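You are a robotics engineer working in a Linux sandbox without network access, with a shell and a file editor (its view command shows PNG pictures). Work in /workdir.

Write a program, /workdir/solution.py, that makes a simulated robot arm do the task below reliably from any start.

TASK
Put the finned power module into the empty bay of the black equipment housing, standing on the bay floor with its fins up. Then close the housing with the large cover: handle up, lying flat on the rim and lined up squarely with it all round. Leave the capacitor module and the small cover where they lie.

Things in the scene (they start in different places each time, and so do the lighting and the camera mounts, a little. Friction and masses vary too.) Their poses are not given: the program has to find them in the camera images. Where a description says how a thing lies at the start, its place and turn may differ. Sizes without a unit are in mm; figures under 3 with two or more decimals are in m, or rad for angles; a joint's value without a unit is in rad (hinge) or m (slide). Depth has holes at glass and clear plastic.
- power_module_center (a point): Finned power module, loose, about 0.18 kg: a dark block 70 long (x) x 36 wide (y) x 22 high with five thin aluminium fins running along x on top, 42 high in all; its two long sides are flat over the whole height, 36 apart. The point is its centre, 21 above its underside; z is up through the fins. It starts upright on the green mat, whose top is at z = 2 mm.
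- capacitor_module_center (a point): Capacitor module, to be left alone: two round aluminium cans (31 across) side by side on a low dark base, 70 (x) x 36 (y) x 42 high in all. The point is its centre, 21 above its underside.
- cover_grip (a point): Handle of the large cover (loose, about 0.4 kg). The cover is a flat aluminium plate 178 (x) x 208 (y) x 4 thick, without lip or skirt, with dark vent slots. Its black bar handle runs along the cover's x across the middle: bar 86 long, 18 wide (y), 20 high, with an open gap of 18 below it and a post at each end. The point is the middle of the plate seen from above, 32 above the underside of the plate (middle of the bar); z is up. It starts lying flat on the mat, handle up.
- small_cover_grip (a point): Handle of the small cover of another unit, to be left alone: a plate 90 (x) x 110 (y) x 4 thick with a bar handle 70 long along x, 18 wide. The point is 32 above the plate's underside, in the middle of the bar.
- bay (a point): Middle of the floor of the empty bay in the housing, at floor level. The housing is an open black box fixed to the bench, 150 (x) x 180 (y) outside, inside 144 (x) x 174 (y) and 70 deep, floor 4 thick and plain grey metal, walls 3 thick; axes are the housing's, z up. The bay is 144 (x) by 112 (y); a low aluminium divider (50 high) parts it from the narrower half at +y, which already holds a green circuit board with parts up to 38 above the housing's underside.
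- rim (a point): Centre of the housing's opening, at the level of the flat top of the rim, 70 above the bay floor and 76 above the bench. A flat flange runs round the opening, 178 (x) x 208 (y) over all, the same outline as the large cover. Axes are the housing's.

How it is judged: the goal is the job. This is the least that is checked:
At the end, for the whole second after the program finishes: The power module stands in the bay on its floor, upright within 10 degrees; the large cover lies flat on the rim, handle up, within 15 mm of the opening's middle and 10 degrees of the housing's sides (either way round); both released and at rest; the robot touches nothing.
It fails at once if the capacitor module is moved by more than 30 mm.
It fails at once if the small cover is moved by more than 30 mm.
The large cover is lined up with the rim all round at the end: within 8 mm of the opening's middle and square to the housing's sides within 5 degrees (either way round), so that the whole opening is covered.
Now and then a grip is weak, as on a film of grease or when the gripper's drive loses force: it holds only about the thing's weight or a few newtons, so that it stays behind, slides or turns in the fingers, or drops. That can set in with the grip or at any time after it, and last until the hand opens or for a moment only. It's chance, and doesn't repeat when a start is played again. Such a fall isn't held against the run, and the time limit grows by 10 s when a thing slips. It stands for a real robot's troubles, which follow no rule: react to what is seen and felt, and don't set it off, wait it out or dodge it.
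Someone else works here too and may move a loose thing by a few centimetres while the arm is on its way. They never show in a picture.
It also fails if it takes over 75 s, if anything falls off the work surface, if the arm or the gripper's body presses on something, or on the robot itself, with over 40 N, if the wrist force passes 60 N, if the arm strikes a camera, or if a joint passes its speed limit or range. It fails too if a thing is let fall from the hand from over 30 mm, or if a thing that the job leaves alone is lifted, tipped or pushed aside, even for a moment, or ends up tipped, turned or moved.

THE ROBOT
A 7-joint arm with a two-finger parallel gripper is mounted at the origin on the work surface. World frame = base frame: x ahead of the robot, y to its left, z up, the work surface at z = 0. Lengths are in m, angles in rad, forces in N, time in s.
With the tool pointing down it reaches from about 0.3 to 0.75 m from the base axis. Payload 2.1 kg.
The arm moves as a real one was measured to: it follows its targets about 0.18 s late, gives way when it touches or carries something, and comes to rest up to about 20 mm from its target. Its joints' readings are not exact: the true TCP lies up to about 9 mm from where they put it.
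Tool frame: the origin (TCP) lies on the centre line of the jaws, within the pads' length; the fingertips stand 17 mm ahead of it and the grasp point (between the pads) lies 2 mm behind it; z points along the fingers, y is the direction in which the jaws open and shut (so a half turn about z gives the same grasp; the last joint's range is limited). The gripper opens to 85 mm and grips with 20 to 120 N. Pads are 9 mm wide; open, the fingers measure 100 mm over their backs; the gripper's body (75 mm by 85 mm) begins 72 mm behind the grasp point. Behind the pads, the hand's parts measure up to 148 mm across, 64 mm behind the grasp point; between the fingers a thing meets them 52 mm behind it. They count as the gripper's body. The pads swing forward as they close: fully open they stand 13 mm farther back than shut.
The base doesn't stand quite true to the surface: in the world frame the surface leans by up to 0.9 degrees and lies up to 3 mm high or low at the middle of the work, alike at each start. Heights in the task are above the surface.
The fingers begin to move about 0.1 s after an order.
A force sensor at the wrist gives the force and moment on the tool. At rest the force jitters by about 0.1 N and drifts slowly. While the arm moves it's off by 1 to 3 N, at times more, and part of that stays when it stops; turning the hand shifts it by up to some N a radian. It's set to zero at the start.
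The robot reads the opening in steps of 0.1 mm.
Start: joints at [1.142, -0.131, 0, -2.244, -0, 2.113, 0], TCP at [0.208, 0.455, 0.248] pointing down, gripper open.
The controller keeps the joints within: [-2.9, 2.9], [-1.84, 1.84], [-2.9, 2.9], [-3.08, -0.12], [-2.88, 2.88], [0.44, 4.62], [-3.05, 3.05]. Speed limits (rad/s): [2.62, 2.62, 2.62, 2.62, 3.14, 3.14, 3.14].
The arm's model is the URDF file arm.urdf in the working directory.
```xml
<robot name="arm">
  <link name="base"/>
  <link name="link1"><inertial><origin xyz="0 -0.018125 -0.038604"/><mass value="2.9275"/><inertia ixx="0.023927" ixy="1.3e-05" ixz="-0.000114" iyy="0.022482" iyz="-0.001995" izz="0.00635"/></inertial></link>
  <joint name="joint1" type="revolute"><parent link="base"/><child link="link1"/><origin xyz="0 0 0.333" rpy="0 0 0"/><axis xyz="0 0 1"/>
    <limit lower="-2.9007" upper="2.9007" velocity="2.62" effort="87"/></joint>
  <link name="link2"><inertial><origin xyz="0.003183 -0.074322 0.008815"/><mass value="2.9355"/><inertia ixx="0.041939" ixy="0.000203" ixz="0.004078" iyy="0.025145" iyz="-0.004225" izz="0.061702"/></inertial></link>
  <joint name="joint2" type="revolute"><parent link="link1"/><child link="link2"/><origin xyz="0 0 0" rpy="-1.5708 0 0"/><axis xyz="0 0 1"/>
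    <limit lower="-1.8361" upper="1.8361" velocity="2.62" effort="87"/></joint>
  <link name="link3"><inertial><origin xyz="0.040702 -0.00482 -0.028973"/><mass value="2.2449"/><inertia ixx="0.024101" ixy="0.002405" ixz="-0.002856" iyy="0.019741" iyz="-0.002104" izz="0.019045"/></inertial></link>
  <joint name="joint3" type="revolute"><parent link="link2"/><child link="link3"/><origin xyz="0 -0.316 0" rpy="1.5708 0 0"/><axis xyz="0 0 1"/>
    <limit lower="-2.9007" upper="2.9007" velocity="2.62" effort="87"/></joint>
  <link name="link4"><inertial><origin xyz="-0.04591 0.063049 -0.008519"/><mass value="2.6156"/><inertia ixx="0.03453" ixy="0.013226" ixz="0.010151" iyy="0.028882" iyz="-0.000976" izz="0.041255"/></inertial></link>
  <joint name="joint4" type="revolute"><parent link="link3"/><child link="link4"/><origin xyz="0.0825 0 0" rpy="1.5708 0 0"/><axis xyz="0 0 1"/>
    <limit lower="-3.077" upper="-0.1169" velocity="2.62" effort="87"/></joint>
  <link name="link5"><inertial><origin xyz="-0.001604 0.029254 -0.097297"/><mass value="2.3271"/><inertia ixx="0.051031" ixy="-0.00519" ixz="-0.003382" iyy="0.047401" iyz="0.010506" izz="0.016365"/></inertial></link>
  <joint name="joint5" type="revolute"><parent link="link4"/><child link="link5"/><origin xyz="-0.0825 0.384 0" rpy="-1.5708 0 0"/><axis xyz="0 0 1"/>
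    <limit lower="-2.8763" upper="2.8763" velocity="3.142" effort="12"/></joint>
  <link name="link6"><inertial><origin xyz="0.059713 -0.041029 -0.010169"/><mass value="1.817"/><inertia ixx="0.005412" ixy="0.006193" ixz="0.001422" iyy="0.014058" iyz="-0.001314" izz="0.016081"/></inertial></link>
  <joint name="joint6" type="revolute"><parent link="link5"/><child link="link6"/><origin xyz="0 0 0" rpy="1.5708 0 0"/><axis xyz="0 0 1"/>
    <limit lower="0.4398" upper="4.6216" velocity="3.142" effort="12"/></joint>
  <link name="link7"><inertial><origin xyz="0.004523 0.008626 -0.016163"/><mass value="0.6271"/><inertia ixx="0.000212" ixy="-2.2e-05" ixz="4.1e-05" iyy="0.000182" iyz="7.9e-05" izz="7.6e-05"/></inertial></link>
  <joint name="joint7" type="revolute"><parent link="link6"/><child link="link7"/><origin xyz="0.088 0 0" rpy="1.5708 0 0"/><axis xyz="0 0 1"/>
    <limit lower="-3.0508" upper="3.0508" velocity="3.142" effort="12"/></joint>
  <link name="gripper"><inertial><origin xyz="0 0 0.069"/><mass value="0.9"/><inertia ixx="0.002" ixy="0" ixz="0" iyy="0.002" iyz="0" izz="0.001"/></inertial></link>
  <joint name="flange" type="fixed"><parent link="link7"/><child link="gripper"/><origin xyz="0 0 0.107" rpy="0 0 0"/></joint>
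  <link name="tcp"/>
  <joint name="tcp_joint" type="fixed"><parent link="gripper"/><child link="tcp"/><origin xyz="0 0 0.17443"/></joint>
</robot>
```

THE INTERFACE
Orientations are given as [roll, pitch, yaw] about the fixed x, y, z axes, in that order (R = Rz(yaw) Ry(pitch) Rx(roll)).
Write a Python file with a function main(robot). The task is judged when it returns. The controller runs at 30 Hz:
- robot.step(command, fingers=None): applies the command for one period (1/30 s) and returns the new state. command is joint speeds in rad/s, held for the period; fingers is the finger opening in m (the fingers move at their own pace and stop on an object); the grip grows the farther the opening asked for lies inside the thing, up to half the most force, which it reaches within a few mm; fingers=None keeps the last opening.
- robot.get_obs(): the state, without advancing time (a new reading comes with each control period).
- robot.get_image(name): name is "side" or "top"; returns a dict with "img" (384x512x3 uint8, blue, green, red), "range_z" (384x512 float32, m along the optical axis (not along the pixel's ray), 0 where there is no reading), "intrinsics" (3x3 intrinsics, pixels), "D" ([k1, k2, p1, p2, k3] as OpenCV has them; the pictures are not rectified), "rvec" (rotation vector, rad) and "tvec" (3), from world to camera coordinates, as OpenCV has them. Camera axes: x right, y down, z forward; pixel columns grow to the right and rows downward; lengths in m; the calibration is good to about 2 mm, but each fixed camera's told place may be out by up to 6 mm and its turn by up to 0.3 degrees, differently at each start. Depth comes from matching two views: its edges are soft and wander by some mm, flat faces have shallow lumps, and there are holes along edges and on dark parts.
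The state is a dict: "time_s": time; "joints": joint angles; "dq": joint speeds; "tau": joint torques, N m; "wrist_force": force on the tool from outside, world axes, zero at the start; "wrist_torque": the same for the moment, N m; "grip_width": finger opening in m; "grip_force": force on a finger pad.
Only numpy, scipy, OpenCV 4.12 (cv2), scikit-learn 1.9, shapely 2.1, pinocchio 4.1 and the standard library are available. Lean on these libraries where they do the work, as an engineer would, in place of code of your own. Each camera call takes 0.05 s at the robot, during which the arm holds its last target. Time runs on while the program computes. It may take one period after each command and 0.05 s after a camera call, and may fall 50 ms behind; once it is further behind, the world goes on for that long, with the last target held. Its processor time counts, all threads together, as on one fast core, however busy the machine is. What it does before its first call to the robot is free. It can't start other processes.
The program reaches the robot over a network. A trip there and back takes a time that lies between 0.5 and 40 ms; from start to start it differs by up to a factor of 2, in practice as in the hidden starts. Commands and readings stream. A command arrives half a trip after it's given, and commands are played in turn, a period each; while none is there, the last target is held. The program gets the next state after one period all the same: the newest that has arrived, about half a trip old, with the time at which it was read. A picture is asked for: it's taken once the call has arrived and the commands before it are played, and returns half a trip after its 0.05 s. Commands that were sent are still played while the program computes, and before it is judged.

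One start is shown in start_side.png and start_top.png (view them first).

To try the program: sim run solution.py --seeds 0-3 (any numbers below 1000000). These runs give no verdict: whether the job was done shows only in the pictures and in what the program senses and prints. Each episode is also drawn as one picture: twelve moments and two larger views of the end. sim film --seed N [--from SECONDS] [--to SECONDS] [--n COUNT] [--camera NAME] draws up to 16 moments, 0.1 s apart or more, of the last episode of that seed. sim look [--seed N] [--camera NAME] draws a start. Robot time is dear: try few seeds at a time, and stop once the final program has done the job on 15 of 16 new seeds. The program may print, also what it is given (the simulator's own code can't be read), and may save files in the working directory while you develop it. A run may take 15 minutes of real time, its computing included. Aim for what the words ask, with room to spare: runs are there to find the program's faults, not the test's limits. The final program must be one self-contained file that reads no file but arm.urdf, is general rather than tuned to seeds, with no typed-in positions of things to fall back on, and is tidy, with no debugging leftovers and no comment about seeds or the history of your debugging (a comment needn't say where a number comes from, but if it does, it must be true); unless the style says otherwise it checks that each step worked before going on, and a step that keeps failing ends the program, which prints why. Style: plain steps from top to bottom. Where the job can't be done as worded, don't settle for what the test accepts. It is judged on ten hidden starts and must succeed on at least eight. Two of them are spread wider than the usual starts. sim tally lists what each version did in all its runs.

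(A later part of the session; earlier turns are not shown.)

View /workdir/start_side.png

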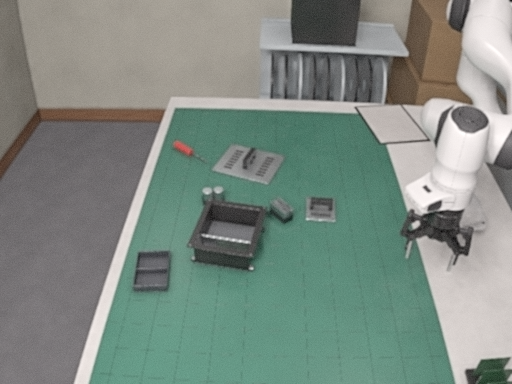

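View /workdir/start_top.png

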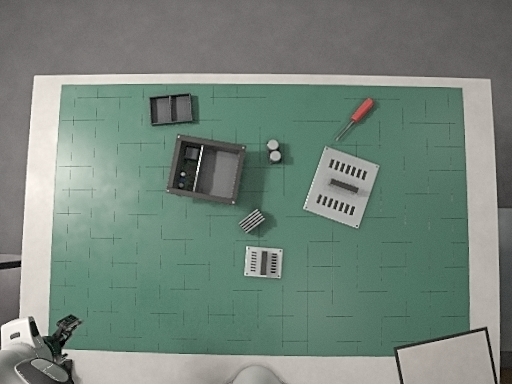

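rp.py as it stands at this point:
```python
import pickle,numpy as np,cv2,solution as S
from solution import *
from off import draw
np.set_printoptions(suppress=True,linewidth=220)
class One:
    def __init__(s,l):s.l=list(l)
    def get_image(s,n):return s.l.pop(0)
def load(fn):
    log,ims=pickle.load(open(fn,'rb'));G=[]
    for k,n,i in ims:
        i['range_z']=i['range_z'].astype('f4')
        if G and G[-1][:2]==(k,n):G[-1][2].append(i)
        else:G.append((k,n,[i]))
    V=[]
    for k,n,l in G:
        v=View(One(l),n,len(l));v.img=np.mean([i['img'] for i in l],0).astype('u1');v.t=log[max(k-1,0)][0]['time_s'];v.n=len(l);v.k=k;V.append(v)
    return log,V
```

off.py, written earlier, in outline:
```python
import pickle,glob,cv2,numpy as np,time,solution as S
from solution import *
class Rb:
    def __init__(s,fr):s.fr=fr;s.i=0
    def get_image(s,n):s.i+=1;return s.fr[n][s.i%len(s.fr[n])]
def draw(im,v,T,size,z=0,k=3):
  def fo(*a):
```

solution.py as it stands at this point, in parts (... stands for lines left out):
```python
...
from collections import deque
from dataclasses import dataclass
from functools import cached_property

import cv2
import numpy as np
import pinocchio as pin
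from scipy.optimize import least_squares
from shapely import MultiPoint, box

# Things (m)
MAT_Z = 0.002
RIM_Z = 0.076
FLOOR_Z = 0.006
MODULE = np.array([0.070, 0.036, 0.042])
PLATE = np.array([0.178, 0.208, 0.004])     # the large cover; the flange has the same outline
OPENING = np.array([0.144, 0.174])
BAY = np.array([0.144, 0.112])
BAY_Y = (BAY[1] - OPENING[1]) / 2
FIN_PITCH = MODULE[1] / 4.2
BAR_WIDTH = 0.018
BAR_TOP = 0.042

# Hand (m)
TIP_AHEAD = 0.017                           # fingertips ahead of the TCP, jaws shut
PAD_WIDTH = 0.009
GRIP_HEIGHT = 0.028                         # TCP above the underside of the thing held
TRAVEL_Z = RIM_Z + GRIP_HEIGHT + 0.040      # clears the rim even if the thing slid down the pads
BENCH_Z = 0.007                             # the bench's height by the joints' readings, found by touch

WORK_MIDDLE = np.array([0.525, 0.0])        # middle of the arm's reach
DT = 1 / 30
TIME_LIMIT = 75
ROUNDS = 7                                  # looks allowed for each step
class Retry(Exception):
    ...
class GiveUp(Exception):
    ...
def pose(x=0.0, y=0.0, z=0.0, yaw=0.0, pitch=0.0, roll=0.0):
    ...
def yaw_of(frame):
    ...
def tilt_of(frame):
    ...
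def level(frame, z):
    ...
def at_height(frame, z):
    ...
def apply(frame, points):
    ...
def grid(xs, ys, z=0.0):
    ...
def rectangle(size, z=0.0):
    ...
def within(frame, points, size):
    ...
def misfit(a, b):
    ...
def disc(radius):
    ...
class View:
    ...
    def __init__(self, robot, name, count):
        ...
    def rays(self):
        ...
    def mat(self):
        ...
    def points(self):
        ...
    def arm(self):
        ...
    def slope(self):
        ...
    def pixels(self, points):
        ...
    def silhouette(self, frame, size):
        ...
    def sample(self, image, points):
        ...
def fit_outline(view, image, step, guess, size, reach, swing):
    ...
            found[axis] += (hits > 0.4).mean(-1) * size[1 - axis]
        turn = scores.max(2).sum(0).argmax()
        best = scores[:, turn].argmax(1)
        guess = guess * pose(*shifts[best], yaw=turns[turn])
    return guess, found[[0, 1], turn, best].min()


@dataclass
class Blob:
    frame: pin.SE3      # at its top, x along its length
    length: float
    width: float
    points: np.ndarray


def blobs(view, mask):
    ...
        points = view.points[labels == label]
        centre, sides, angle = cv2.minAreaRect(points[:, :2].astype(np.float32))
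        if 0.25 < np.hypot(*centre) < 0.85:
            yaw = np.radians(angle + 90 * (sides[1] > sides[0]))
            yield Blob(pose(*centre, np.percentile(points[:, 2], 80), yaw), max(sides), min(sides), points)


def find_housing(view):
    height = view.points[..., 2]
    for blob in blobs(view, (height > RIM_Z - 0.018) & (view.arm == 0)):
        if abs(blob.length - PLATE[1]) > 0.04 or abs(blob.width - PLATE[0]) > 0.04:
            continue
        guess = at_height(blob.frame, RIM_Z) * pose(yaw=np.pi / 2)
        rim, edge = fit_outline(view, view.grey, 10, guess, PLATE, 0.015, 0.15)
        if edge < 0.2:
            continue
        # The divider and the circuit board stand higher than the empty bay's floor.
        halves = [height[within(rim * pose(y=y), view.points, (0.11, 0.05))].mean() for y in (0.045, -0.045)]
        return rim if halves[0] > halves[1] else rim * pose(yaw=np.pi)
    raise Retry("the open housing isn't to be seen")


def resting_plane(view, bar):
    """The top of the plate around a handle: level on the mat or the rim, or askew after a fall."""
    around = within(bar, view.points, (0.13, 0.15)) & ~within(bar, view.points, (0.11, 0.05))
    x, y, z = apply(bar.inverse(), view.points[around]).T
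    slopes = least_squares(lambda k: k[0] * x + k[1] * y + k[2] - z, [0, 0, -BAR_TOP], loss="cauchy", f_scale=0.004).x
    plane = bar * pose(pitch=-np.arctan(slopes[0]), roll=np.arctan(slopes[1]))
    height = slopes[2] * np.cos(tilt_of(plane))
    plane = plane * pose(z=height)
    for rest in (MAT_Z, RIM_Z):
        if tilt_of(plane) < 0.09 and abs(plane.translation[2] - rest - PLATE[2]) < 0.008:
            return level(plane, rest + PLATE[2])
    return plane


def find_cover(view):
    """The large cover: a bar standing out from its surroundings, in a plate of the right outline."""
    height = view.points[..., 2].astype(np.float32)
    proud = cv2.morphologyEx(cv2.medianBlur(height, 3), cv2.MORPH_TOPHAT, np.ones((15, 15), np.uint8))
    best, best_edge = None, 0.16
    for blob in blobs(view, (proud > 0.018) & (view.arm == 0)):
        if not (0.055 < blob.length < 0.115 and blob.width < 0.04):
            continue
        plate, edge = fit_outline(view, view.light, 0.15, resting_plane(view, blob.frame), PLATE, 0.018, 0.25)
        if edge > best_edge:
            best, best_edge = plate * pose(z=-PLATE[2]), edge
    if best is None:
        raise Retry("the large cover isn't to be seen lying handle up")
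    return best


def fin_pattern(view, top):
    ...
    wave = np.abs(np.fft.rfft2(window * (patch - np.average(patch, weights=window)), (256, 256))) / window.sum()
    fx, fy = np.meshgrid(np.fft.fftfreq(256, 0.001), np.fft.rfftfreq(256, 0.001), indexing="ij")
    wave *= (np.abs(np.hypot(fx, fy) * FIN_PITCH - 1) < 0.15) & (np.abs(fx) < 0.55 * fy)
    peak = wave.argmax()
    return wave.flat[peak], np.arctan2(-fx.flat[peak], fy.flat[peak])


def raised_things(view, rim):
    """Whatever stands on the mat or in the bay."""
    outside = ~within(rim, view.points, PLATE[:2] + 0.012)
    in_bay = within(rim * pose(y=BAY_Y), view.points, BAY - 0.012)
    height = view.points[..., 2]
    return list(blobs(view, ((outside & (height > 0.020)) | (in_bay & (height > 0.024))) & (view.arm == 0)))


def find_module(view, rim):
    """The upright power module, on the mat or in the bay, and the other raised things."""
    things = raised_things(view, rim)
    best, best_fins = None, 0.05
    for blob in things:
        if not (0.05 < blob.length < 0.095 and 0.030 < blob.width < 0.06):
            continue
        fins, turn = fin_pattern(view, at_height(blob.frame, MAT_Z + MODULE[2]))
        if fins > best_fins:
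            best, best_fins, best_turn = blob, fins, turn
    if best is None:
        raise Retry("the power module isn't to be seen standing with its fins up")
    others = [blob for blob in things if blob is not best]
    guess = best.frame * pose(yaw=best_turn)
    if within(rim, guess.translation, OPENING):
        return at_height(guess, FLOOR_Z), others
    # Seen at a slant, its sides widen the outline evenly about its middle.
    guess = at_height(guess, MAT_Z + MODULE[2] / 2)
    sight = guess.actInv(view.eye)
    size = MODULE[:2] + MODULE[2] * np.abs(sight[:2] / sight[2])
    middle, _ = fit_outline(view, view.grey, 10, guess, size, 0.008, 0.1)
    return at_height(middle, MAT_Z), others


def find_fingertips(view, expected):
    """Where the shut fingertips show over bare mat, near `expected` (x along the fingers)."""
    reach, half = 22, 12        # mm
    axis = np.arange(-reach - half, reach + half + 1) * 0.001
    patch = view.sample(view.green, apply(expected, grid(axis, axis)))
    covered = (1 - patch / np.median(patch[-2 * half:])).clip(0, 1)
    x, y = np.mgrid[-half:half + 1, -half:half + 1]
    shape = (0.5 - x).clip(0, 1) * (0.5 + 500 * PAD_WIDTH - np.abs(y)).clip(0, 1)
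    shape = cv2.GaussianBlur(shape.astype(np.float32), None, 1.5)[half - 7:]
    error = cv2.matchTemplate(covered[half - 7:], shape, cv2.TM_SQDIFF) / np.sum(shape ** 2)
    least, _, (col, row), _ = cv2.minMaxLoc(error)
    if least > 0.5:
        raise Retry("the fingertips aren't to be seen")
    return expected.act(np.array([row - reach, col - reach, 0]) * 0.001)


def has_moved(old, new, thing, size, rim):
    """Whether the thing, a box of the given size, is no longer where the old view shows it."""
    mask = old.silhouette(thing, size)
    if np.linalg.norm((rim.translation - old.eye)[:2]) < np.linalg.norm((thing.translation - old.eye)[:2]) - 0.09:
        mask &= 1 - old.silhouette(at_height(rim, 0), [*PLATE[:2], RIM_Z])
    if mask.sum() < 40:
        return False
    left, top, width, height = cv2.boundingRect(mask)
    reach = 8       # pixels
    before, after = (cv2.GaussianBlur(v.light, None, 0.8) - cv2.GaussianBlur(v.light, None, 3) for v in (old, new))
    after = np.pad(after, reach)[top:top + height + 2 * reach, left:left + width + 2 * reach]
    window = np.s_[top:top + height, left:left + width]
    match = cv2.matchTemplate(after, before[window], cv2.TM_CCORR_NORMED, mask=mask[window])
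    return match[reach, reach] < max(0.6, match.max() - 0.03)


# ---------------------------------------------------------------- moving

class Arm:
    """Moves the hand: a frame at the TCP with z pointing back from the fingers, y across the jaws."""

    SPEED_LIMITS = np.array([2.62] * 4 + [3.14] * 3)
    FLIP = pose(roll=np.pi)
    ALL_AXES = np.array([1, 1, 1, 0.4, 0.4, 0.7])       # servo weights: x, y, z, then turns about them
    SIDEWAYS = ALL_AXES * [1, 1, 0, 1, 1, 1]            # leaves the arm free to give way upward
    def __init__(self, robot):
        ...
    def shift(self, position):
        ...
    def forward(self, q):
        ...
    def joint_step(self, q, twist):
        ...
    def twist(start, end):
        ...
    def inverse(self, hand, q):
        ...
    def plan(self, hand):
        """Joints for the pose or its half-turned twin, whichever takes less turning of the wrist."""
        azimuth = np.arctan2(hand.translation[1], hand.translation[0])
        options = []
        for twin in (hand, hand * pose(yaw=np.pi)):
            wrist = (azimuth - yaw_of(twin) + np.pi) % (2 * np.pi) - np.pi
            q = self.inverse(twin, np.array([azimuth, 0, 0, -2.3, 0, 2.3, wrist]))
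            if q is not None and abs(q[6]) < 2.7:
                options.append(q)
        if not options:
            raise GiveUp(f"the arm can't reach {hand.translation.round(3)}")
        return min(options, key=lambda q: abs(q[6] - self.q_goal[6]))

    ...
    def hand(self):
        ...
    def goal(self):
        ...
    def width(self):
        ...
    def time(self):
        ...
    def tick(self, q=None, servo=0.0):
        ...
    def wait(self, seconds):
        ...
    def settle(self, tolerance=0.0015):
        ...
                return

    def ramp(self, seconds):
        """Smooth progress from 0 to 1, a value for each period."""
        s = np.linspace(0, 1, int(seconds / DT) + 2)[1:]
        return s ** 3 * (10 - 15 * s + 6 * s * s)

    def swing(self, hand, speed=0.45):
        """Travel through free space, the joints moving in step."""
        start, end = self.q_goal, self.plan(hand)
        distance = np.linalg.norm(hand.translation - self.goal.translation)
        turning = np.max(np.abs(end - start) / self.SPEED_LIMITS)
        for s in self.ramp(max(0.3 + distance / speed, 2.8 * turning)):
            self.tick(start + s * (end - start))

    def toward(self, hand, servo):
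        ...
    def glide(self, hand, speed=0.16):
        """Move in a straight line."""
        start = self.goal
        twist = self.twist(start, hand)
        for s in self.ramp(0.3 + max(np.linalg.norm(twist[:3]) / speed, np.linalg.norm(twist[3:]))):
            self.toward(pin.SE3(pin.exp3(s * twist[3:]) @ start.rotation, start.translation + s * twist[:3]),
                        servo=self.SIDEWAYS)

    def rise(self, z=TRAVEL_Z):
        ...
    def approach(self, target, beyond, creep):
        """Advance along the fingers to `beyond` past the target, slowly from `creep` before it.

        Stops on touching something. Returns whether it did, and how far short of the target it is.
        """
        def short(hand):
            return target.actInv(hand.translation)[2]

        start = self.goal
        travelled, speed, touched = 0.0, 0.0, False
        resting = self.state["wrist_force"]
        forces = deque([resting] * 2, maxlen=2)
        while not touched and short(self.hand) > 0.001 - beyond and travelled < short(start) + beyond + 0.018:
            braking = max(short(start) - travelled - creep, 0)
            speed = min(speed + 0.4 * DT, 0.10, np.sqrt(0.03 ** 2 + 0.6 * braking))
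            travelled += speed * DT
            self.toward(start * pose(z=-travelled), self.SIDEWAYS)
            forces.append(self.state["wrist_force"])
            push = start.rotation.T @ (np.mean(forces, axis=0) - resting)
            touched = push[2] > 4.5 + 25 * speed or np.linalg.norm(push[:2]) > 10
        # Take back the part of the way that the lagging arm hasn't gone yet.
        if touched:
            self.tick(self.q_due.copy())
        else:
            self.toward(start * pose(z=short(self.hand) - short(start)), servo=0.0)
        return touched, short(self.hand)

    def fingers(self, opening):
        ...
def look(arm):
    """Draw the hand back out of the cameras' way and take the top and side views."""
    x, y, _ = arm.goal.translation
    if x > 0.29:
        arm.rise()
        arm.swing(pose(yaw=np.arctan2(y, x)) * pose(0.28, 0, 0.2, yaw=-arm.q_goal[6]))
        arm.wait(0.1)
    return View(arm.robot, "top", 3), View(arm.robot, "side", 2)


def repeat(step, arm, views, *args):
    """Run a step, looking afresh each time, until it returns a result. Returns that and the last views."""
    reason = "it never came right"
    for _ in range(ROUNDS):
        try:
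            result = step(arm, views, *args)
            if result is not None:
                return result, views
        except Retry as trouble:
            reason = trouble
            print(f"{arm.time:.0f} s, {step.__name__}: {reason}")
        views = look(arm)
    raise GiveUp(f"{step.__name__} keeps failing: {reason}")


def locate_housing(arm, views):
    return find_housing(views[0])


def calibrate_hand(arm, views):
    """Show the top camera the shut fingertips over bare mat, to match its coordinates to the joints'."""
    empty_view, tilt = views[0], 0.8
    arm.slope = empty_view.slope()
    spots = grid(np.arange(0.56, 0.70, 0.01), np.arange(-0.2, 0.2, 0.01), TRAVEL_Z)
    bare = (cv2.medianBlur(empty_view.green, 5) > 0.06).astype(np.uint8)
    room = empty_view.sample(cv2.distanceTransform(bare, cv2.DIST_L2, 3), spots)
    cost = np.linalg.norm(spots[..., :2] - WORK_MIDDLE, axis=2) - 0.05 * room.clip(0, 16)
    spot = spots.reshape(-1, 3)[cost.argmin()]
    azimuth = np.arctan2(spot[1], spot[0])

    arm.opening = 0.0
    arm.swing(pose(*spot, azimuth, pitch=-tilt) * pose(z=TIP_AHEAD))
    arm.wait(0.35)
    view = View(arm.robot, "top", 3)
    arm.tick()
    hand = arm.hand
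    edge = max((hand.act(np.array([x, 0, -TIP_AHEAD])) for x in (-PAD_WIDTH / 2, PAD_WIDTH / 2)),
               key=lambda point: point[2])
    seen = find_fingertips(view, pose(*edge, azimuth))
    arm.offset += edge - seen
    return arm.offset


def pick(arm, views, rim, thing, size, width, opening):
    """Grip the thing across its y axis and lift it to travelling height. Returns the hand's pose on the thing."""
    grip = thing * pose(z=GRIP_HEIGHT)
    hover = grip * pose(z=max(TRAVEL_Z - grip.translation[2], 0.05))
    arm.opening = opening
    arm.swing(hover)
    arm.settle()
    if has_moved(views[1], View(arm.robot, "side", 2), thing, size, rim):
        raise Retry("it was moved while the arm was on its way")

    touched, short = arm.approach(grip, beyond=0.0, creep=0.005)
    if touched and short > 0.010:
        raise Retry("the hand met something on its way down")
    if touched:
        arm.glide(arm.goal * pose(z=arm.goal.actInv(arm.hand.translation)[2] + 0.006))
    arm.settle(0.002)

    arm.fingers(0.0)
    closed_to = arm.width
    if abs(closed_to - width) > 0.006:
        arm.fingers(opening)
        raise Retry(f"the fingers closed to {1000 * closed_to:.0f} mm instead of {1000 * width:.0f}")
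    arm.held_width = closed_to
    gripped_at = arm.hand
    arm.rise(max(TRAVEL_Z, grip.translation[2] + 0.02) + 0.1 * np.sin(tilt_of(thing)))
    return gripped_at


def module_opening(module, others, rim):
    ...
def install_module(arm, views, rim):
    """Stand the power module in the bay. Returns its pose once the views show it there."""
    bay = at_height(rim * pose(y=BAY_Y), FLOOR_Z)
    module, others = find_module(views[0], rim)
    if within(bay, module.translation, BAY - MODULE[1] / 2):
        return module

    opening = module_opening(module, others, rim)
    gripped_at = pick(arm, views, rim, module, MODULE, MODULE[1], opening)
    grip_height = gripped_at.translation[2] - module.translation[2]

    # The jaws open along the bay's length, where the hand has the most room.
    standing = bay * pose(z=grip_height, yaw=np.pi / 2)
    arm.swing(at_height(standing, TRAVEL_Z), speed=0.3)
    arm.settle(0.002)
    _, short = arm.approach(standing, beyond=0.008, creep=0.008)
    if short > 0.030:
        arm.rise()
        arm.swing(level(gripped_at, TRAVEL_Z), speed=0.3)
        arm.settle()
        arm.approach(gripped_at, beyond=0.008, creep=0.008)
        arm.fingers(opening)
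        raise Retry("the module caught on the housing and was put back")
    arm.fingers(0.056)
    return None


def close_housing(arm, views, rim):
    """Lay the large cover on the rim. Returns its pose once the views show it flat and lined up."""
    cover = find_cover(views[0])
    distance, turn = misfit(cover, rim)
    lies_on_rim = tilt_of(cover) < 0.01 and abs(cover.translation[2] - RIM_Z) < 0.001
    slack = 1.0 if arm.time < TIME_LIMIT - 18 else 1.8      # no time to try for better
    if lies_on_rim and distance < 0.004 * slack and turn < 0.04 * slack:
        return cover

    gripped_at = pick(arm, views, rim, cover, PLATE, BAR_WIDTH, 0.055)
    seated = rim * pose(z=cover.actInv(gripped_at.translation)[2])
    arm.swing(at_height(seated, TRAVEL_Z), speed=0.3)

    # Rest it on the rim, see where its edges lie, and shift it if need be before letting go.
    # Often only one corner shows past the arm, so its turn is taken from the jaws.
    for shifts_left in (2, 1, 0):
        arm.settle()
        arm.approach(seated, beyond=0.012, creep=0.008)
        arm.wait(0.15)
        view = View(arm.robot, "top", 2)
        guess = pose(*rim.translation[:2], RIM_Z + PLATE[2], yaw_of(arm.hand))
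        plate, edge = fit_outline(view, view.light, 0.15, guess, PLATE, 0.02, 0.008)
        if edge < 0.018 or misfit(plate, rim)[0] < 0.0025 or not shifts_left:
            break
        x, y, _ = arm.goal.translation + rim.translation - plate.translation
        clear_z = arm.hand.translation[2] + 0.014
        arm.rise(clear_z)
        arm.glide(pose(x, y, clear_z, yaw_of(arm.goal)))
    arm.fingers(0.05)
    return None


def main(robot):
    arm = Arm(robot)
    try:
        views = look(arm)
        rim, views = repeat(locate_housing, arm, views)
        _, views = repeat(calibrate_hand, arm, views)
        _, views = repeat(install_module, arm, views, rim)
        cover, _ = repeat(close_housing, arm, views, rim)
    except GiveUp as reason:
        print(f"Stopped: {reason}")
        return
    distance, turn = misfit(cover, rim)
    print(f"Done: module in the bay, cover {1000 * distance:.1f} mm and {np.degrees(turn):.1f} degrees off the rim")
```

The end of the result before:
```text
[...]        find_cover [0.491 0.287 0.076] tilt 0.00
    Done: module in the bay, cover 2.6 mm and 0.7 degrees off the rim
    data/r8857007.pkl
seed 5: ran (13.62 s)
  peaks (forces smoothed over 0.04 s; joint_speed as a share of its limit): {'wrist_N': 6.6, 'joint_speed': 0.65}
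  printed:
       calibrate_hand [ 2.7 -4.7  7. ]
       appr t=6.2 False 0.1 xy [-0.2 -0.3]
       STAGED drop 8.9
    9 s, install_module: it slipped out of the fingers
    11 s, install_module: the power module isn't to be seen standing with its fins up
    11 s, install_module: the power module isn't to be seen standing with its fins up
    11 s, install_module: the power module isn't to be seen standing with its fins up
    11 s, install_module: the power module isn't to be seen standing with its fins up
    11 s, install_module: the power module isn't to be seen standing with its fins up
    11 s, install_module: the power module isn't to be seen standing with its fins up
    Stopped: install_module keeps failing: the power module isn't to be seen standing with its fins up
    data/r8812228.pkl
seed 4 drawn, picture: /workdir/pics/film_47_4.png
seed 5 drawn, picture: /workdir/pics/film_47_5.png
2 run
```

```bash
cd /workdir; cat > p8.py <<'E'
from rp import *
import sys
L=[]
for fn,t in zip(sys.argv[1::2],sys.argv[2::2]):
    log,V=load('data/r%s.pkl'%fn);rim=find_housing(V[0])
    i=[i for i,v in enumerate(V) if v.name=='top' and v.n>=3 and v.t>float(t)][0];v=V[i];s=V[i+1]
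    c=v.pixels(rim.translation*[1,.55,1]).astype(int);sl=np.s_[c[1]-60:c[1]+60,c[0]-80:c[0]+80];c=s.pixels(rim.translation*[1,.55,.5]).astype(int)
    L.append(np.hstack([v.img[sl],cv2.applyColorMap(np.clip(v.points[...,2]*2300,0,255).astype('u1'),20)[sl],s.img[c[1]-60:c[1]+60,c[0]-70:c[0]+70]]))
    print([(b.frame.translation.round(3),round(b.length*1e3),round(b.width*1e3),round(float(fin_pattern(v,at_height(b.frame,.044))[0]),3)) for b in raised_things(v,rim)])
cv2.imwrite('pics/a.png',cv2.resize(np.vstack(L),None,fx=4,fy=4,interpolation=2))
E
python p8.py 8857007 10 8812228 10 8748685 24
```

View /workdir/pics/a.png

```text
[(array([0.684, 0.016, 0.041]), 72, 22, 0.065), (array([ 0.579, -0.204,  0.042]), 90, 26, 0.056), (array([0.532, 0.045, 0.043]), 71, 40, 0.02), (array([0.488, 0.292, 0.073]), 57, 53, 0.047), (array([0.038, 0.662, 0.059]), 142, 43, 0.011)]
[(array([0.668, 0.027, 0.04 ]), 68, 30, 0.027), (array([0.475, 0.32 , 0.04 ]), 96, 24, 0.059), (array([0.43 , 0.001, 0.04 ]), 73, 21, 0.038), (array([0.047, 0.662, 0.054]), 138, 32, 0.114)]
[(array([ 0.661, -0.077,  0.04 ]), 93, 25, 0.051), (array([0.628, 0.07 , 0.041]), 67, 28, 0.018), (array([ 0.58 , -0.317,  0.039]), 76, 45, 0.167), (array([ 0.468, -0.004,  0.039]), 65, 21, 0.065), (array([0.052, 0.659, 0.049]), 128, 18, 0.225)]
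```

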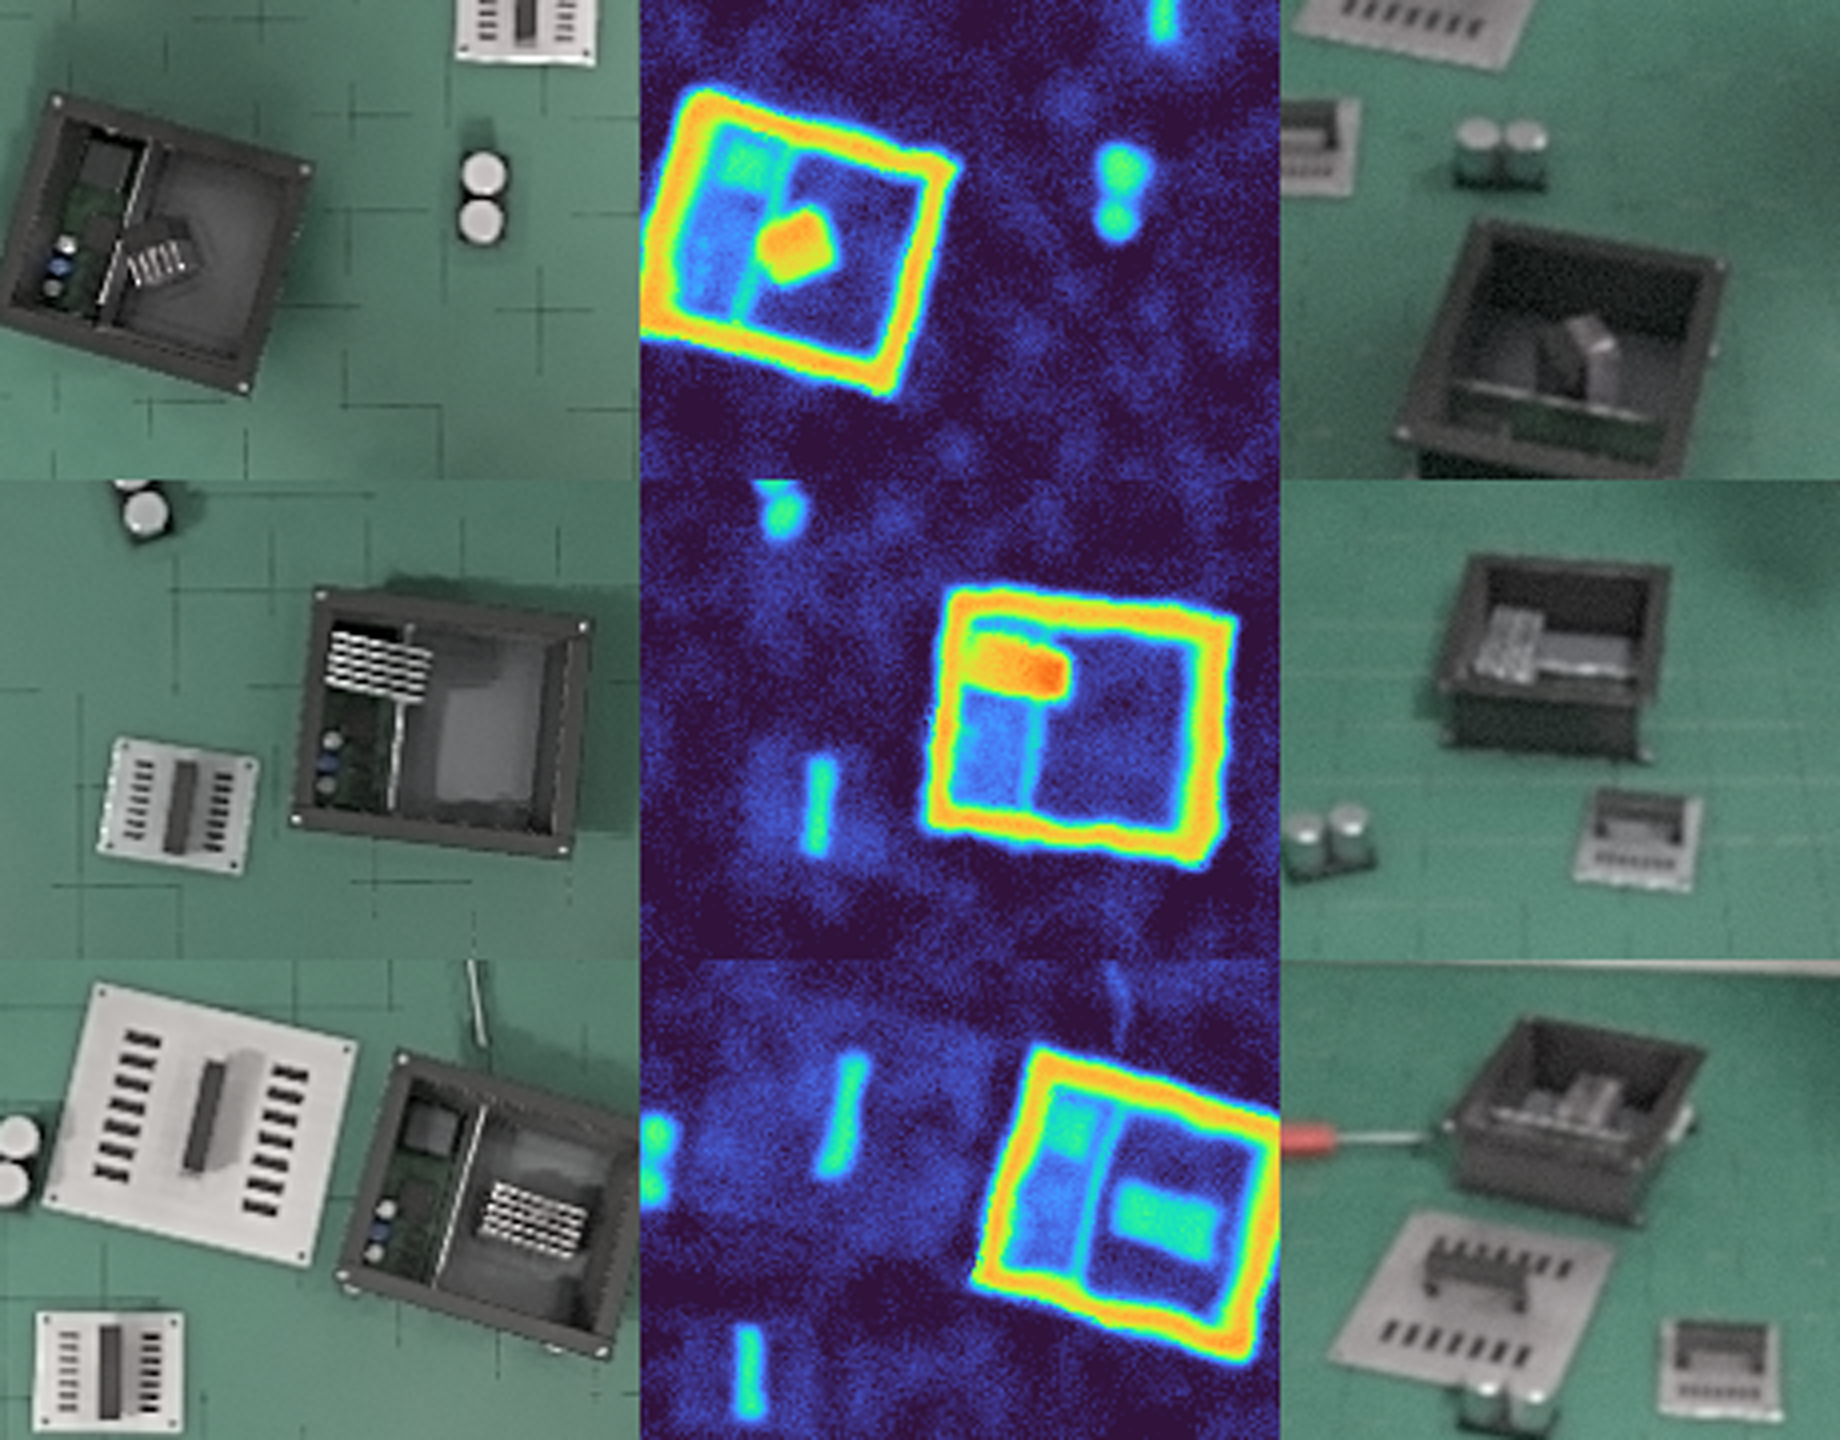

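```bash
cd /workdir; cp solution.py v1.py; python - <<'E'
s=open('solution.py').read()
def rep(a,b,new):
    global s
    i=s.index(a);j=s.index(b,i) if b else len(s);s=s[:i]+new+s[j:]
def sub(a,b):
    global s
    assert a in s,a
    s=s.replace(a,b)
rep("@dataclass\nclass Blob","def find_housing",'''def fit_plane(frame, points):
    """The frame laid on the plane of most of the points."""
    x, y, z = apply(frame.inverse(), points).T
    fit = least_squares(lambda k: k[0] * x + k[1] * y + k[2] - z, [0, 0, np.median(z)], loss="cauchy", f_scale=0.003).x
    leaning = pose(pitch=-np.arctan(fit[0]), roll=np.arctan(fit[1]))
    return frame * leaning * pose(z=fit[2] * np.cos(tilt_of(leaning)))


def fit_rectangle(frame, points):
    """The smallest rectangle round the points in the frame's plane: its pose (x along it), length and width."""
    centre, sides, angle = cv2.minAreaRect(apply(frame.inverse(), points)[:, :2].astype(np.float32))
    return frame * pose(*centre, yaw=np.radians(angle + 90 * (sides[1] > sides[0]))), max(sides), min(sides)


@dataclass
class Blob:
    points: np.ndarray
    frame: pin.SE3      # level, at its top
    length: float
    width: float


def blobs(view, mask):
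    """Patches of the mask that are big enough to be things and lie in reach ahead of the arm."""
    mask = cv2.morphologyEx((mask & (view.arm == 0)).astype(np.uint8), cv2.MORPH_CLOSE, disc(1))
    count, labels, stats, _ = cv2.connectedComponentsWithStats(cv2.morphologyEx(mask, cv2.MORPH_OPEN, disc(1)))
    found = []
    for label in range(1, count):
        if stats[label, cv2.CC_STAT_AREA] >= 60:
            points = view.points[labels == label]
            found.append(Blob(points, *fit_rectangle(pose(z=np.percentile(points[:, 2], 80)), points)))
    return [b for b in found if b.frame.translation[0] > 0.12 and np.hypot(*b.frame.translation[:2]) < 0.85]


''')
sub("blobs(view, (height > RIM_Z - 0.018) & (view.arm == 0))","blobs(view, height > RIM_Z - 0.018)")
sub("blobs(view, (proud > 0.018) & (view.arm == 0))","blobs(view, proud > 0.018)")
rep("    around = within(bar","    for rest in",'''    nearby = view.points[view.silhouette(bar, [0.2, 0.2, 0]) > 0]
    plane = fit_plane(bar, nearby[within(bar, nearby, (0.13, 0.15)) & ~within(bar, nearby, (0.11, 0.05))])
''')
rep("def raised_things","def find_fingertips",'''def raised_things(view, rim):
    """Whatever stands on the mat or in the bay."""
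    outside = ~within(rim, view.points, PLATE[:2] + 0.012)
    in_bay = within(rim * pose(y=BAY_Y), view.points, BAY - 0.012)
    height = view.points[..., 2]
    return blobs(view, (outside & (height > 0.020)) | (in_bay & (height > 0.024)))


def find_standing_module(view, rim):
    """The power module standing fins up on the mat or on the bay's floor; None if it doesn't."""
    best, best_fins = None, FINS_SEEN
    for blob in raised_things(view, rim):
        ground = FLOOR_Z if within(rim, blob.frame.translation, OPENING) else MAT_Z
        height = blob.frame.translation[2] - ground + FIN_SINK
        if not (0.056 < blob.length < 0.095 and 0.030 < blob.width < 0.06 and abs(height - MODULE[2]) < 0.008):
            continue
        fins, turn = fin_pattern(view, at_height(blob.frame, ground + MODULE[2]))
        if fins > best_fins:
            best, best_fins = at_height(blob.frame, ground) * pose(yaw=turn), fins
    if best is None or within(rim, best.translation, OPENING):
        return best
    # Seen at a slant, its sides widen the outline evenly about its middle.
    guess = best * pose(z=MODULE[2] / 2)
    sight = guess.actInv(view.eye)
    size = MODULE[:2] + MODULE[2] * np.abs(sight[:2] / sight[2])
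    return at_height(fit_outline(view, view.grey, 10, guess, size, 0.008, 0.1)[0], MAT_Z)


def find_fallen_module(view, background):
    """The power module after a fall, as what is new against the background's heights.

    Returns the pose of its lower face, its size along that pose's axes, and whether its fins are up.
    If they aren't, the pose's x axis points away from them.
    """
    new = blobs(view, view.points[..., 2] > background + 0.015)
    if not new:
        raise Retry("the power module isn't to be seen")
    blob = max(new, key=lambda b: len(b.points))
    plane = fit_plane(blob.frame, blob.points[blob.points[:, 2] > blob.frame.translation[2] - 0.02])
    face, length, _ = fit_rectangle(plane, blob.points[apply(plane.inverse(), blob.points)[:, 2] > -0.010])
    on_end = length < 0.058
    fins, turn = fin_pattern(view, face)
    if fins > FINS_SEEN and not on_end:
        return face * pose(z=FIN_SINK - MODULE[2], yaw=turn), MODULE, True

    # The aluminium fins are the brighter half of the upper face.
    size = MODULE[[2, 1, 0]] if on_end else MODULE[[2, 0, 1]]
    half = grid(np.linspace(-0.016, -0.004, 7), np.linspace(-0.4, 0.4, 15) * size[1])
    options = [face * pose(yaw=quarters * np.pi / 2) for quarters in ((0, 1, 2, 3) if on_end else (1, 3))]
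    face = max(options, key=lambda f: np.diff([view.sample(view.light, apply(f, side * half)).mean() for side in (-1, 1)]))
    return face * pose(z=-size[2]), size, False


def find_free_spot(view, near):
    """Bare mat with room beyond it for a hand that leans outward: a pose with x away from the base."""
    spots = [pose(yaw=azimuth) * pose(radius, 0, MAT_Z)
             for azimuth in np.arange(-1.1, 1.11, 0.1) for radius in (0.40, 0.44, 0.48)]
    pad = grid(*[np.linspace(-0.055, 0.055, 12)] * 2)
    lane = grid(np.arange(-0.07, 0.34, 0.01), np.arange(-0.09, 0.091, 0.01))
    headroom = 0.014 + 0.25 * (lane[..., 0] - 0.12).clip(0)
    height = view.points[..., 2]
    for spot in sorted(spots, key=lambda s: misfit(s, near)[0]):
        if view.sample(view.green, apply(spot, pad)).min() > 0.05 and (view.sample(height, apply(spot, lane)) < headroom).all():
            return spot
    raise GiveUp("there is no free spot on which to turn the power module upright")


''')
sub("BAR_WIDTH =","FIN_SINK = 0.010                            # depth reads this far below the fins' tops\nFINS_SEEN = 0.05                            # least stripe strength that counts as fins\nBAR_WIDTH =")
# planning with a fixed sense
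rep("    def plan(","        azimuth",'''    def plan(self, hand, either_way):
        """Joints for the pose or, if allowed and it takes less turning of the wrist, for its half-turned twin."""
''')
sub("for twin in (hand, hand * pose(yaw=np.pi)):","for twin in [hand, hand * pose(yaw=np.pi)] if either_way else [hand]:")
sub("abs(q[6]) < 2.7:","(abs(q[6]) < 2.7 or not either_way):")
sub("def swing(self, hand, speed=0.45):","def swing(self, hand, speed=0.45, either_way=True):")
sub("self.plan(hand)","self.plan(hand, either_way)")
sub('"""Advance along the fingers to','"""Move down the target\'s z axis to')
sub("        start = self.goal\n        travelled","        def moved(distance):\n            return pin.SE3(start.rotation, start.translation - distance * target.rotation[:, 2])\n\n        start = self.goal\n        travelled")
sub("self.toward(start * pose(z=-travelled), self.SIDEWAYS)","self.toward(moved(travelled), self.SIDEWAYS)")
sub("push = start.rotation.T","push = target.rotation.T")
sub("start * pose(z=short(self.hand) - short(start))","moved(short(start) - short(self.hand))")
rep("    x, y, _ = arm.goal.translation\n    if x","def repeat",'''    x, y, z = arm.goal.translation
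    if z < 0.19 or x > 0.29:
        if tilt_of(arm.goal) > 0.1:
            arm.glide(arm.goal * pose(z=0.05))
        arm.rise()
        arm.swing(pose(yaw=np.arctan2(y, x)) * pose(0.28, 0, 0.2, yaw=-arm.q_goal[6]))
        arm.wait(0.1)
    return View(arm.robot, "top", 3), View(arm.robot, "side", 2)


''')
rep("def locate_housing","def calibrate_hand",'''def survey(arm, views):
    """Find the housing, and the heights of everything but the power module."""
    top = views[0]
    rim = find_housing(top)
    module = find_standing_module(top, rim)
    if module is None:
        raise Retry("the power module isn't to be seen")
    background = np.where(top.silhouette(module, MODULE + 0.016), MAT_Z, top.points[..., 2])
    return rim, cv2.dilate(background, disc(1))


''')
rep("def pick(","    arm.settle()",'''def pick(arm, views, rim, thing, size, grip, width, opening, either_way=True):
    """Grip the thing, a box of the given size, with the hand at `grip`, and lift it clear of the rim.

    Returns the pose at which the hand took hold.
    """
    arm.opening = opening
    arm.swing(grip * pose(z=max(TRAVEL_Z - grip.translation[2], 0.05)), either_way=either_way)
''')
rep("    arm.rise(max(TRAVEL_Z, grip","def close_housing",'''    hanging = thing.actInv(grip.translation)[2] + max(size[:2]) / 2 * np.sin(tilt_of(thing))
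    arm.rise(max(TRAVEL_Z - GRIP_HEIGHT + hanging, grip.translation[2] + 0.03))
    return gripped_at


def choose_module_grip(view, rim, module):
    """A grip that keeps the fingers well clear of the module's neighbours: (pose, width, opening).

    It is across the flat sides with as wide an opening as fits, or by the ends if a side is blocked.
    """
    outlines = [MultiPoint(apply(rim, rectangle(size))[:, :2]).convex_hull.boundary for size in (PLATE, OPENING)]
    outlines += [MultiPoint(blob.points[:, :2]).convex_hull for blob in raised_things(view, rim)
                 if misfit(blob.frame, module)[0] > 0.02]

    def clearance(option):
        grip, _, opening = option
        fingers = MultiPoint(apply(grip, rectangle([0.022, opening + 0.024]))[:, :2]).convex_hull
        return min(fingers.distance(outline) for outline in outlines)

    grip = module * pose(z=GRIP_HEIGHT)
    options = [(grip, MODULE[1], opening) for opening in (0.070, 0.064, 0.058, 0.052)]
    for option in options:
        if clearance(option) > 0.012:
            return option
    by_ends = grip * pose(yaw=np.pi / 2), MODULE[0], FULLY_OPEN
    return by_ends if clearance(options[-1]) < 0.002 < clearance(by_ends) else options[-1]


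def roll_upright(arm, views, rim, module, size):
    """Lean the fallen module past its tipping point on bare mat, so that it settles a quarter turn on."""
    spot = find_free_spot(views[0], module)
    grip = module * pose(z=size[2] - 0.016)
    opening = min(size[1] + 0.024, FULLY_OPEN)
    pick(arm, views, rim, module, size, grip, size[1], opening, either_way=False)
    above = at_height(spot, TRAVEL_Z + 0.04)
    arm.swing(above, speed=0.3, either_way=False)
    arm.swing(at_height(above, TRAVEL_Z) * pose(pitch=1.1), either_way=False)
    arm.settle(0.003)
    arm.approach(spot * pose(z=0.03), beyond=0.015, creep=0.025)
    arm.fingers(FULLY_OPEN)


def install_module(arm, views, rim, background):
    """Stand the power module in the bay. Returns its pose once the views show it there."""
    bay = at_height(rim * pose(y=BAY_Y), FLOOR_Z)
    module = find_standing_module(views[0], rim)
    if module is not None and within(bay, module.translation, BAY - MODULE[1] / 2):
        return module
    if module is None:
        module, size, fins_up = find_fallen_module(views[0], background)
        if not fins_up:
            roll_upright(arm, views, rim, module, size)
            return None

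    grip, width, opening = choose_module_grip(views[0], rim, module)
    gripped_at = pick(arm, views, rim, module, MODULE, grip, width, opening)

    # The jaws open along the bay's length, where the hand has the most room.
    standing = bay * pose(z=module.actInv(gripped_at.translation)[2], yaw=np.pi / 2)
    arm.swing(at_height(standing, TRAVEL_Z), speed=0.3)
    arm.settle(0.002)
    _, short = arm.approach(standing, beyond=0.012, creep=0.008)
    if short > 0.028:
        arm.rise()
        arm.swing(level(gripped_at, TRAVEL_Z), speed=0.3)
        arm.settle()
        arm.approach(level(gripped_at, gripped_at.translation[2]), beyond=0.012, creep=0.008)
        arm.fingers(opening)
        raise Retry("the module caught on the housing and was put back")
    arm.fingers(min(width + 0.02, FULLY_OPEN))
    return None


''')
sub("pick(arm, views, rim, cover, PLATE, BAR_WIDTH, 0.055)","pick(arm, views, rim, cover, PLATE, cover * pose(z=GRIP_HEIGHT), BAR_WIDTH, 0.055)")
sub("    arm.swing(at_height(seated, TRAVEL_Z), speed=0.3)\n","    if tilt_of(cover) > 0.01:\n        arm.swing(level(arm.goal, arm.goal.translation[2]))\n    arm.swing(at_height(seated, TRAVEL_Z), speed=0.3)\n")
sub("rim, views = repeat(locate_housing, arm, views)","(rim, background), views = repeat(survey, arm, views)")
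sub("repeat(install_module, arm, views, rim)","repeat(install_module, arm, views, rim, background)")
sub("PAD_WIDTH = 0.009\n","PAD_WIDTH = 0.009\nFULLY_OPEN = 0.085\n")
sub("import MultiPoint, box","import MultiPoint")
open('solution.py','w').write(s)
E
cat > p9.py <<'E'
from rp import *
import glob
from off import fs,Rb
def info(v,rim,m):
    b=min(raised_things(v,rim),key=lambda b:misfit(b.frame,m)[0]);p=fit_plane(b.frame,b.points[within(m,b.points,(.056,.024))])
    return '(h%.0f l%.0f w%.0f f%.2f t%.2f)'%((b.frame.translation[2]-m.translation[2]+.01)*1e3,b.length*1e3,b.width*1e3,fin_pattern(v,m*pose(z=.042))[0],tilt_of(p))
for fn in fs:
    fr=pickle.load(open(fn,'rb'));v=View(Rb(fr),'top',3);rim,bg=survey(None,[v]);m=find_standing_module(v,rim);g=choose_module_grip(v,rim,m)
    f=find_fallen_module(v,bg);c=find_cover(v)
    print(info(v,rim,m),g[1:],f[2],np.round(misfit(f[0],m),3),round(f[0].translation[2],3),round(tilt_of(f[0]),2),find_free_spot(v,rim).translation.round(2),c.translation[2],tilt_of(c))
for fn in sorted(glob.glob('data/r*')):
    try:log,V=load(fn)
    except Exception:continue
    rim,bg=survey(None,V);o=[]
    for v in [v for v in V if v.name=='top' and v.n>=3 and v.t>9][:1]:
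        m=find_standing_module(v,rim)
        if m is not None:o.append(info(v,rim,m))
        else:f=find_fallen_module(v,bg);o.append((rim.actInv(f[0].translation).round(3),round(yaw_of(f[0]),2),round(tilt_of(f[0]),2),f[1:]))
    c=find_cover([v for v in V if v.name=='top'][-1]);print(fn,o,c.translation[2].round(3),tilt_of(c))
E
python p9.py
python - <<'E'
from solution import *
class R:
    def get_obs(s):return dict(joints=np.array([1.142,-.131,0,-2.244,0,2.113,0]))
a=Arm(R())
for r in(.4,.48):
  for az in(0,1.1):
    sp=pose(yaw=az)*pose(r,0,0)
    Q=[a.plan(p,False) for p in(at_height(sp,TRAVEL_Z+.04),at_height(sp,TRAVEL_Z)*pose(pitch=1.1),pose(yaw=az)*pose(.28,0,.2),at_height(sp,.02)*pose(pitch=1.1))]
    print(np.round(Q[3],2),[round(min(a.forward(x+s*(y-x)).translation[2] for s in np.linspace(0,1,20)),3) for x,y in zip(Q[:2],Q[1:3])])
# leaning covers
for r in(.42,.55,.68):
  for t in(.3,.5):
    o=[]
    for d in np.arange(0,6.2,.785):
        g=pose(r,0,.07,d)*pose(pitch=t)*pose(yaw=.4-d);h=g*pose(z=.07)
        try:
            q=a.plan(h,True);q0=a.plan(pose(.28,0,.2),True);low=min(a.forward(q0+s*(q-q0)).translation[2] for s in np.linspace(0,1,20))
            ql=a.plan(level(h,h.translation[2]),True);dev=max(np.linalg.norm(a.forward(ql+s*(q-ql)).translation-h.translation) for s in np.linspace(0,1,20))
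            q2=a.inverse(a.forward(q)*pose(z=-.07),q);o.append('%.2f/%.2f/%.2f'%(low,dev,abs(q2-q).max()))
        except Exception as e:o.append('X')
    print(r,t,o)
E
```

```text
(h41 l65 w34 f0.17 t0.02) (np.float64(0.036), 0.07) True [0.001 0.002] -0.002 0.09 [0.3  0.38 0.  ] 0.002 0.0
(h41 l68 w39 f0.20 t0.06) (np.float64(0.036), 0.07) True [0.   0.02] -0.001 0.01 [0.26 0.4  0.  ] 0.002 0.0
(h43 l69 w40 f0.08 t0.09) (np.float64(0.036), 0.07) True [0.003 0.009] 0.0 0.11 [ 0.3  -0.38  0.  ] 0.002 0.0
(h41 l72 w35 f0.14 t0.03) (np.float64(0.036), 0.07) True [0.003 0.009] -0.001 0.04 [ 0.3  -0.38  0.  ] 0.002 0.0
(h40 l73 w34 f0.28 t0.05) (np.float64(0.036), 0.07) True [0.001 0.01 ] -0.002 0.07 [ 0.37 -0.31  0.  ] 0.002 0.0
(h42 l70 w40 f0.18 t0.07) (np.float64(0.036), 0.07) True [0.005 0.   ] -0.0 0.07 [ 0.27 -0.34  0.  ] 0.002 0.0
(h41 l69 w34 f0.17 t0.18) (np.float64(0.036), 0.07) True [0.004 0.005] -0.002 0.13 [0.26 0.4  0.  ] 0.002 0.0
(h42 l76 w41 f0.13 t0.09) (np.float64(0.036), 0.07) True [0.001 0.007] -0.001 0.05 [ 0.3  -0.38  0.  ] 0.002 0.0
(h43 l73 w38 f0.27 t0.04) (np.float64(0.036), 0.07) True [0.001 0.011] 0.0 0.02 [0.3  0.38 0.  ] 0.002 0.0
(h40 l74 w39 f0.26 t0.06) (np.float64(0.036), 0.052) True [0.003 0.001] -0.003 0.01 [0.3  0.38 0.  ] 0.002 0.0
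(h41 l68 w43 f0.17 t0.14) (np.float64(0.036), 0.07) True [0.005 0.019] -0.002 0.08 [ 0.22 -0.43  0.  ] 0.002 0.0
(h40 l73 w35 f0.19 t0.15) (np.float64(0.036), 0.07) True [0.003 0.019] -0.002 0.11 [ 0.37 -0.31  0.  ] 0.002 0.0
(h43 l66 w39 f0.18 t0.07) (np.float64(0.036), 0.07) True [0.001 0.019] 0.0 0.05 [ 0.3  -0.38  0.  ] 0.002 0.0
(h44 l72 w36 f0.17 t0.06) (np.float64(0.036), 0.07) True [0.001 0.026] 0.0 0.03 [0.3  0.38 0.  ] 0.002 0.0
(h41 l67 w43 f0.15 t0.02) (np.float64(0.036), 0.07) True [0.003 0.026] -0.002 0.01 [0.26 0.4  0.  ] 0.002 0.0
(h43 l70 w44 f0.15 t0.15) (np.float64(0.036), 0.07) True [0.003 0.006] 0.001 0.11 [ 0.26 -0.4   0.  ] 0.002 0.0
data/r7197502.pkl ['(h44 l79 w43 f0.29 t0.06)'] 0.076 0.0
data/r7205808.pkl ['(h43 l79 w42 f0.17 t0.03)'] 0.076 0.0
data/r7238381.pkl ['(h40 l87 w37 f0.15 t0.03)'] 0.076 0.0
data/r7546032.pkl ['(h40 l71 w38 f0.25 t0.07)'] 0.076 0.0
data/r7549915.pkl ['(h41 l83 w41 f0.22 t0.17)'] 0.076 0.0
data/r7557590.pkl ['(h42 l76 w37 f0.14 t0.09)'] 0.076 0.0
data/r7674002.pkl ['(h43 l77 w40 f0.28 t0.12)'] 0.076 0.0
data/r7695859.pkl ['(h41 l72 w41 f0.16 t0.02)'] 0.076 0.0
data/r7719376.pkl ['(h45 l74 w43 f0.13 t0.09)'] 0.076 0.0
data/r7747862.pkl ['(h47 l81 w45 f0.12 t0.13)'] 0.076 0.0
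data/r8124190.pkl ['(h41 l86 w40 f0.14 t0.14)'] 0.076 0.0
data/r8135055.pkl ['(h41 l73 w38 f0.12 t0.08)'] 0.076 0.0
data/r8136438.pkl ['(h45 l76 w44 f0.35 t0.15)'] 0.076 0.0
data/r8168881.pkl ['(h40 l76 w39 f0.23 t0.04)'] 0.076 0.0
data/r8262991.pkl ['(h44 l75 w46 f0.16 t0.03)'] 0.076 0.0
data/r8264504.pkl ['(h45 l72 w45 f0.33 t0.11)'] 0.076 0.0
data/r8267642.pkl ['(h42 l86 w42 f0.17 t0.03)'] 0.076 0.0
data/r8319514.pkl ['(h40 l73 w35 f0.43 t0.07)'] 0.076 0.0
data/r8496876.pkl ['(h45 l89 w44 f0.28 t0.12)'] 0.076 0.0
data/r8501820.pkl ['(h43 l76 w42 f0.17 t0.02)'] 0.076 0.0
data/r8602694.pkl ['(h40 l70 w39 f0.25 t0.05)'] 0.076 0.0
data/r8605760.pkl ['(h40 l73 w41 f0.23 t0.05)'] 0.076 0.0
data/r8748685.pkl ['(h43 l76 w42 f0.17 t0.02)'] 0.076 0.0
data/r8749306.pkl ['(h45 l87 w44 f0.25 t0.11)'] 0.076 0.0
data/r8812228.pkl [(array([ 0.036,  0.044, -0.032]), np.float64(-1.8), np.float64(0.28), (array([0.07 , 0.036, 0.042]), True))] 0.002 0.0
data/r8857007.pkl [(array([ 0.015,  0.011, -0.071]), np.float64(0.41), np.float64(0.4), (array([0.042, 0.036, 0.07 ]), False))] 0.076 0.0
[ 0.    0.89  0.   -1.54 -0.    1.33 -0.  ] [np.float64(0.144), np.float64(0.144)]
[ 1.1   0.89  0.   -1.54 -0.    1.33 -0.  ] [np.float64(0.144), np.float64(0.144)]
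[ 0.    1.19  0.   -0.96 -0.    1.05 -0.  ] [np.float64(0.144), np.float64(0.144)]
[ 1.1   1.19  0.   -0.96 -0.    1.05 -0.  ] [np.float64(0.144), np.float64(0.144)]
0.42 0.3 ['0.14/0.00/0.19', '0.14/0.00/0.19', '0.14/0.00/0.19', '0.14/0.01/0.27', '0.14/0.00/0.32', '0.14/0.01/0.27', '0.14/0.00/0.19', '0.14/0.00/0.19']
0.42 0.5 ['0.13/0.01/0.18', '0.13/0.01/0.17', '0.13/0.01/0.17', '0.13/0.02/0.39', 'X', '0.13/0.02/0.39', '0.13/0.01/0.17', '0.13/0.01/0.17']
0.55 0.3 ['0.14/0.00/0.17', '0.14/0.00/0.16', '0.14/0.00/0.15', '0.14/0.01/0.18', '0.14/0.00/0.22', '0.14/0.01/0.18', '0.14/0.00/0.15', '0.14/0.00/0.16']
0.55 0.5 ['0.13/0.01/0.23', '0.13/0.01/0.17', '0.13/0.01/0.14', '0.13/0.02/0.22', '0.13/0.01/0.27', '0.13/0.02/0.22', '0.13/0.01/0.14', '0.13/0.01/0.17']
0.68 0.3 ['0.14/0.01/0.30', '0.14/0.00/0.17', '0.14/0.00/0.13', '0.14/0.01/0.15', '0.14/0.00/0.18', '0.14/0.01/0.15', '0.14/0.00/0.13', '0.14/0.00/0.17']
0.68 0.5 ['X', 'X', '0.13/0.01/0.13', '0.13/0.02/0.17', '0.13/0.01/0.21', '0.13/0.02/0.17', '0.13/0.01/0.13', 'X']
```

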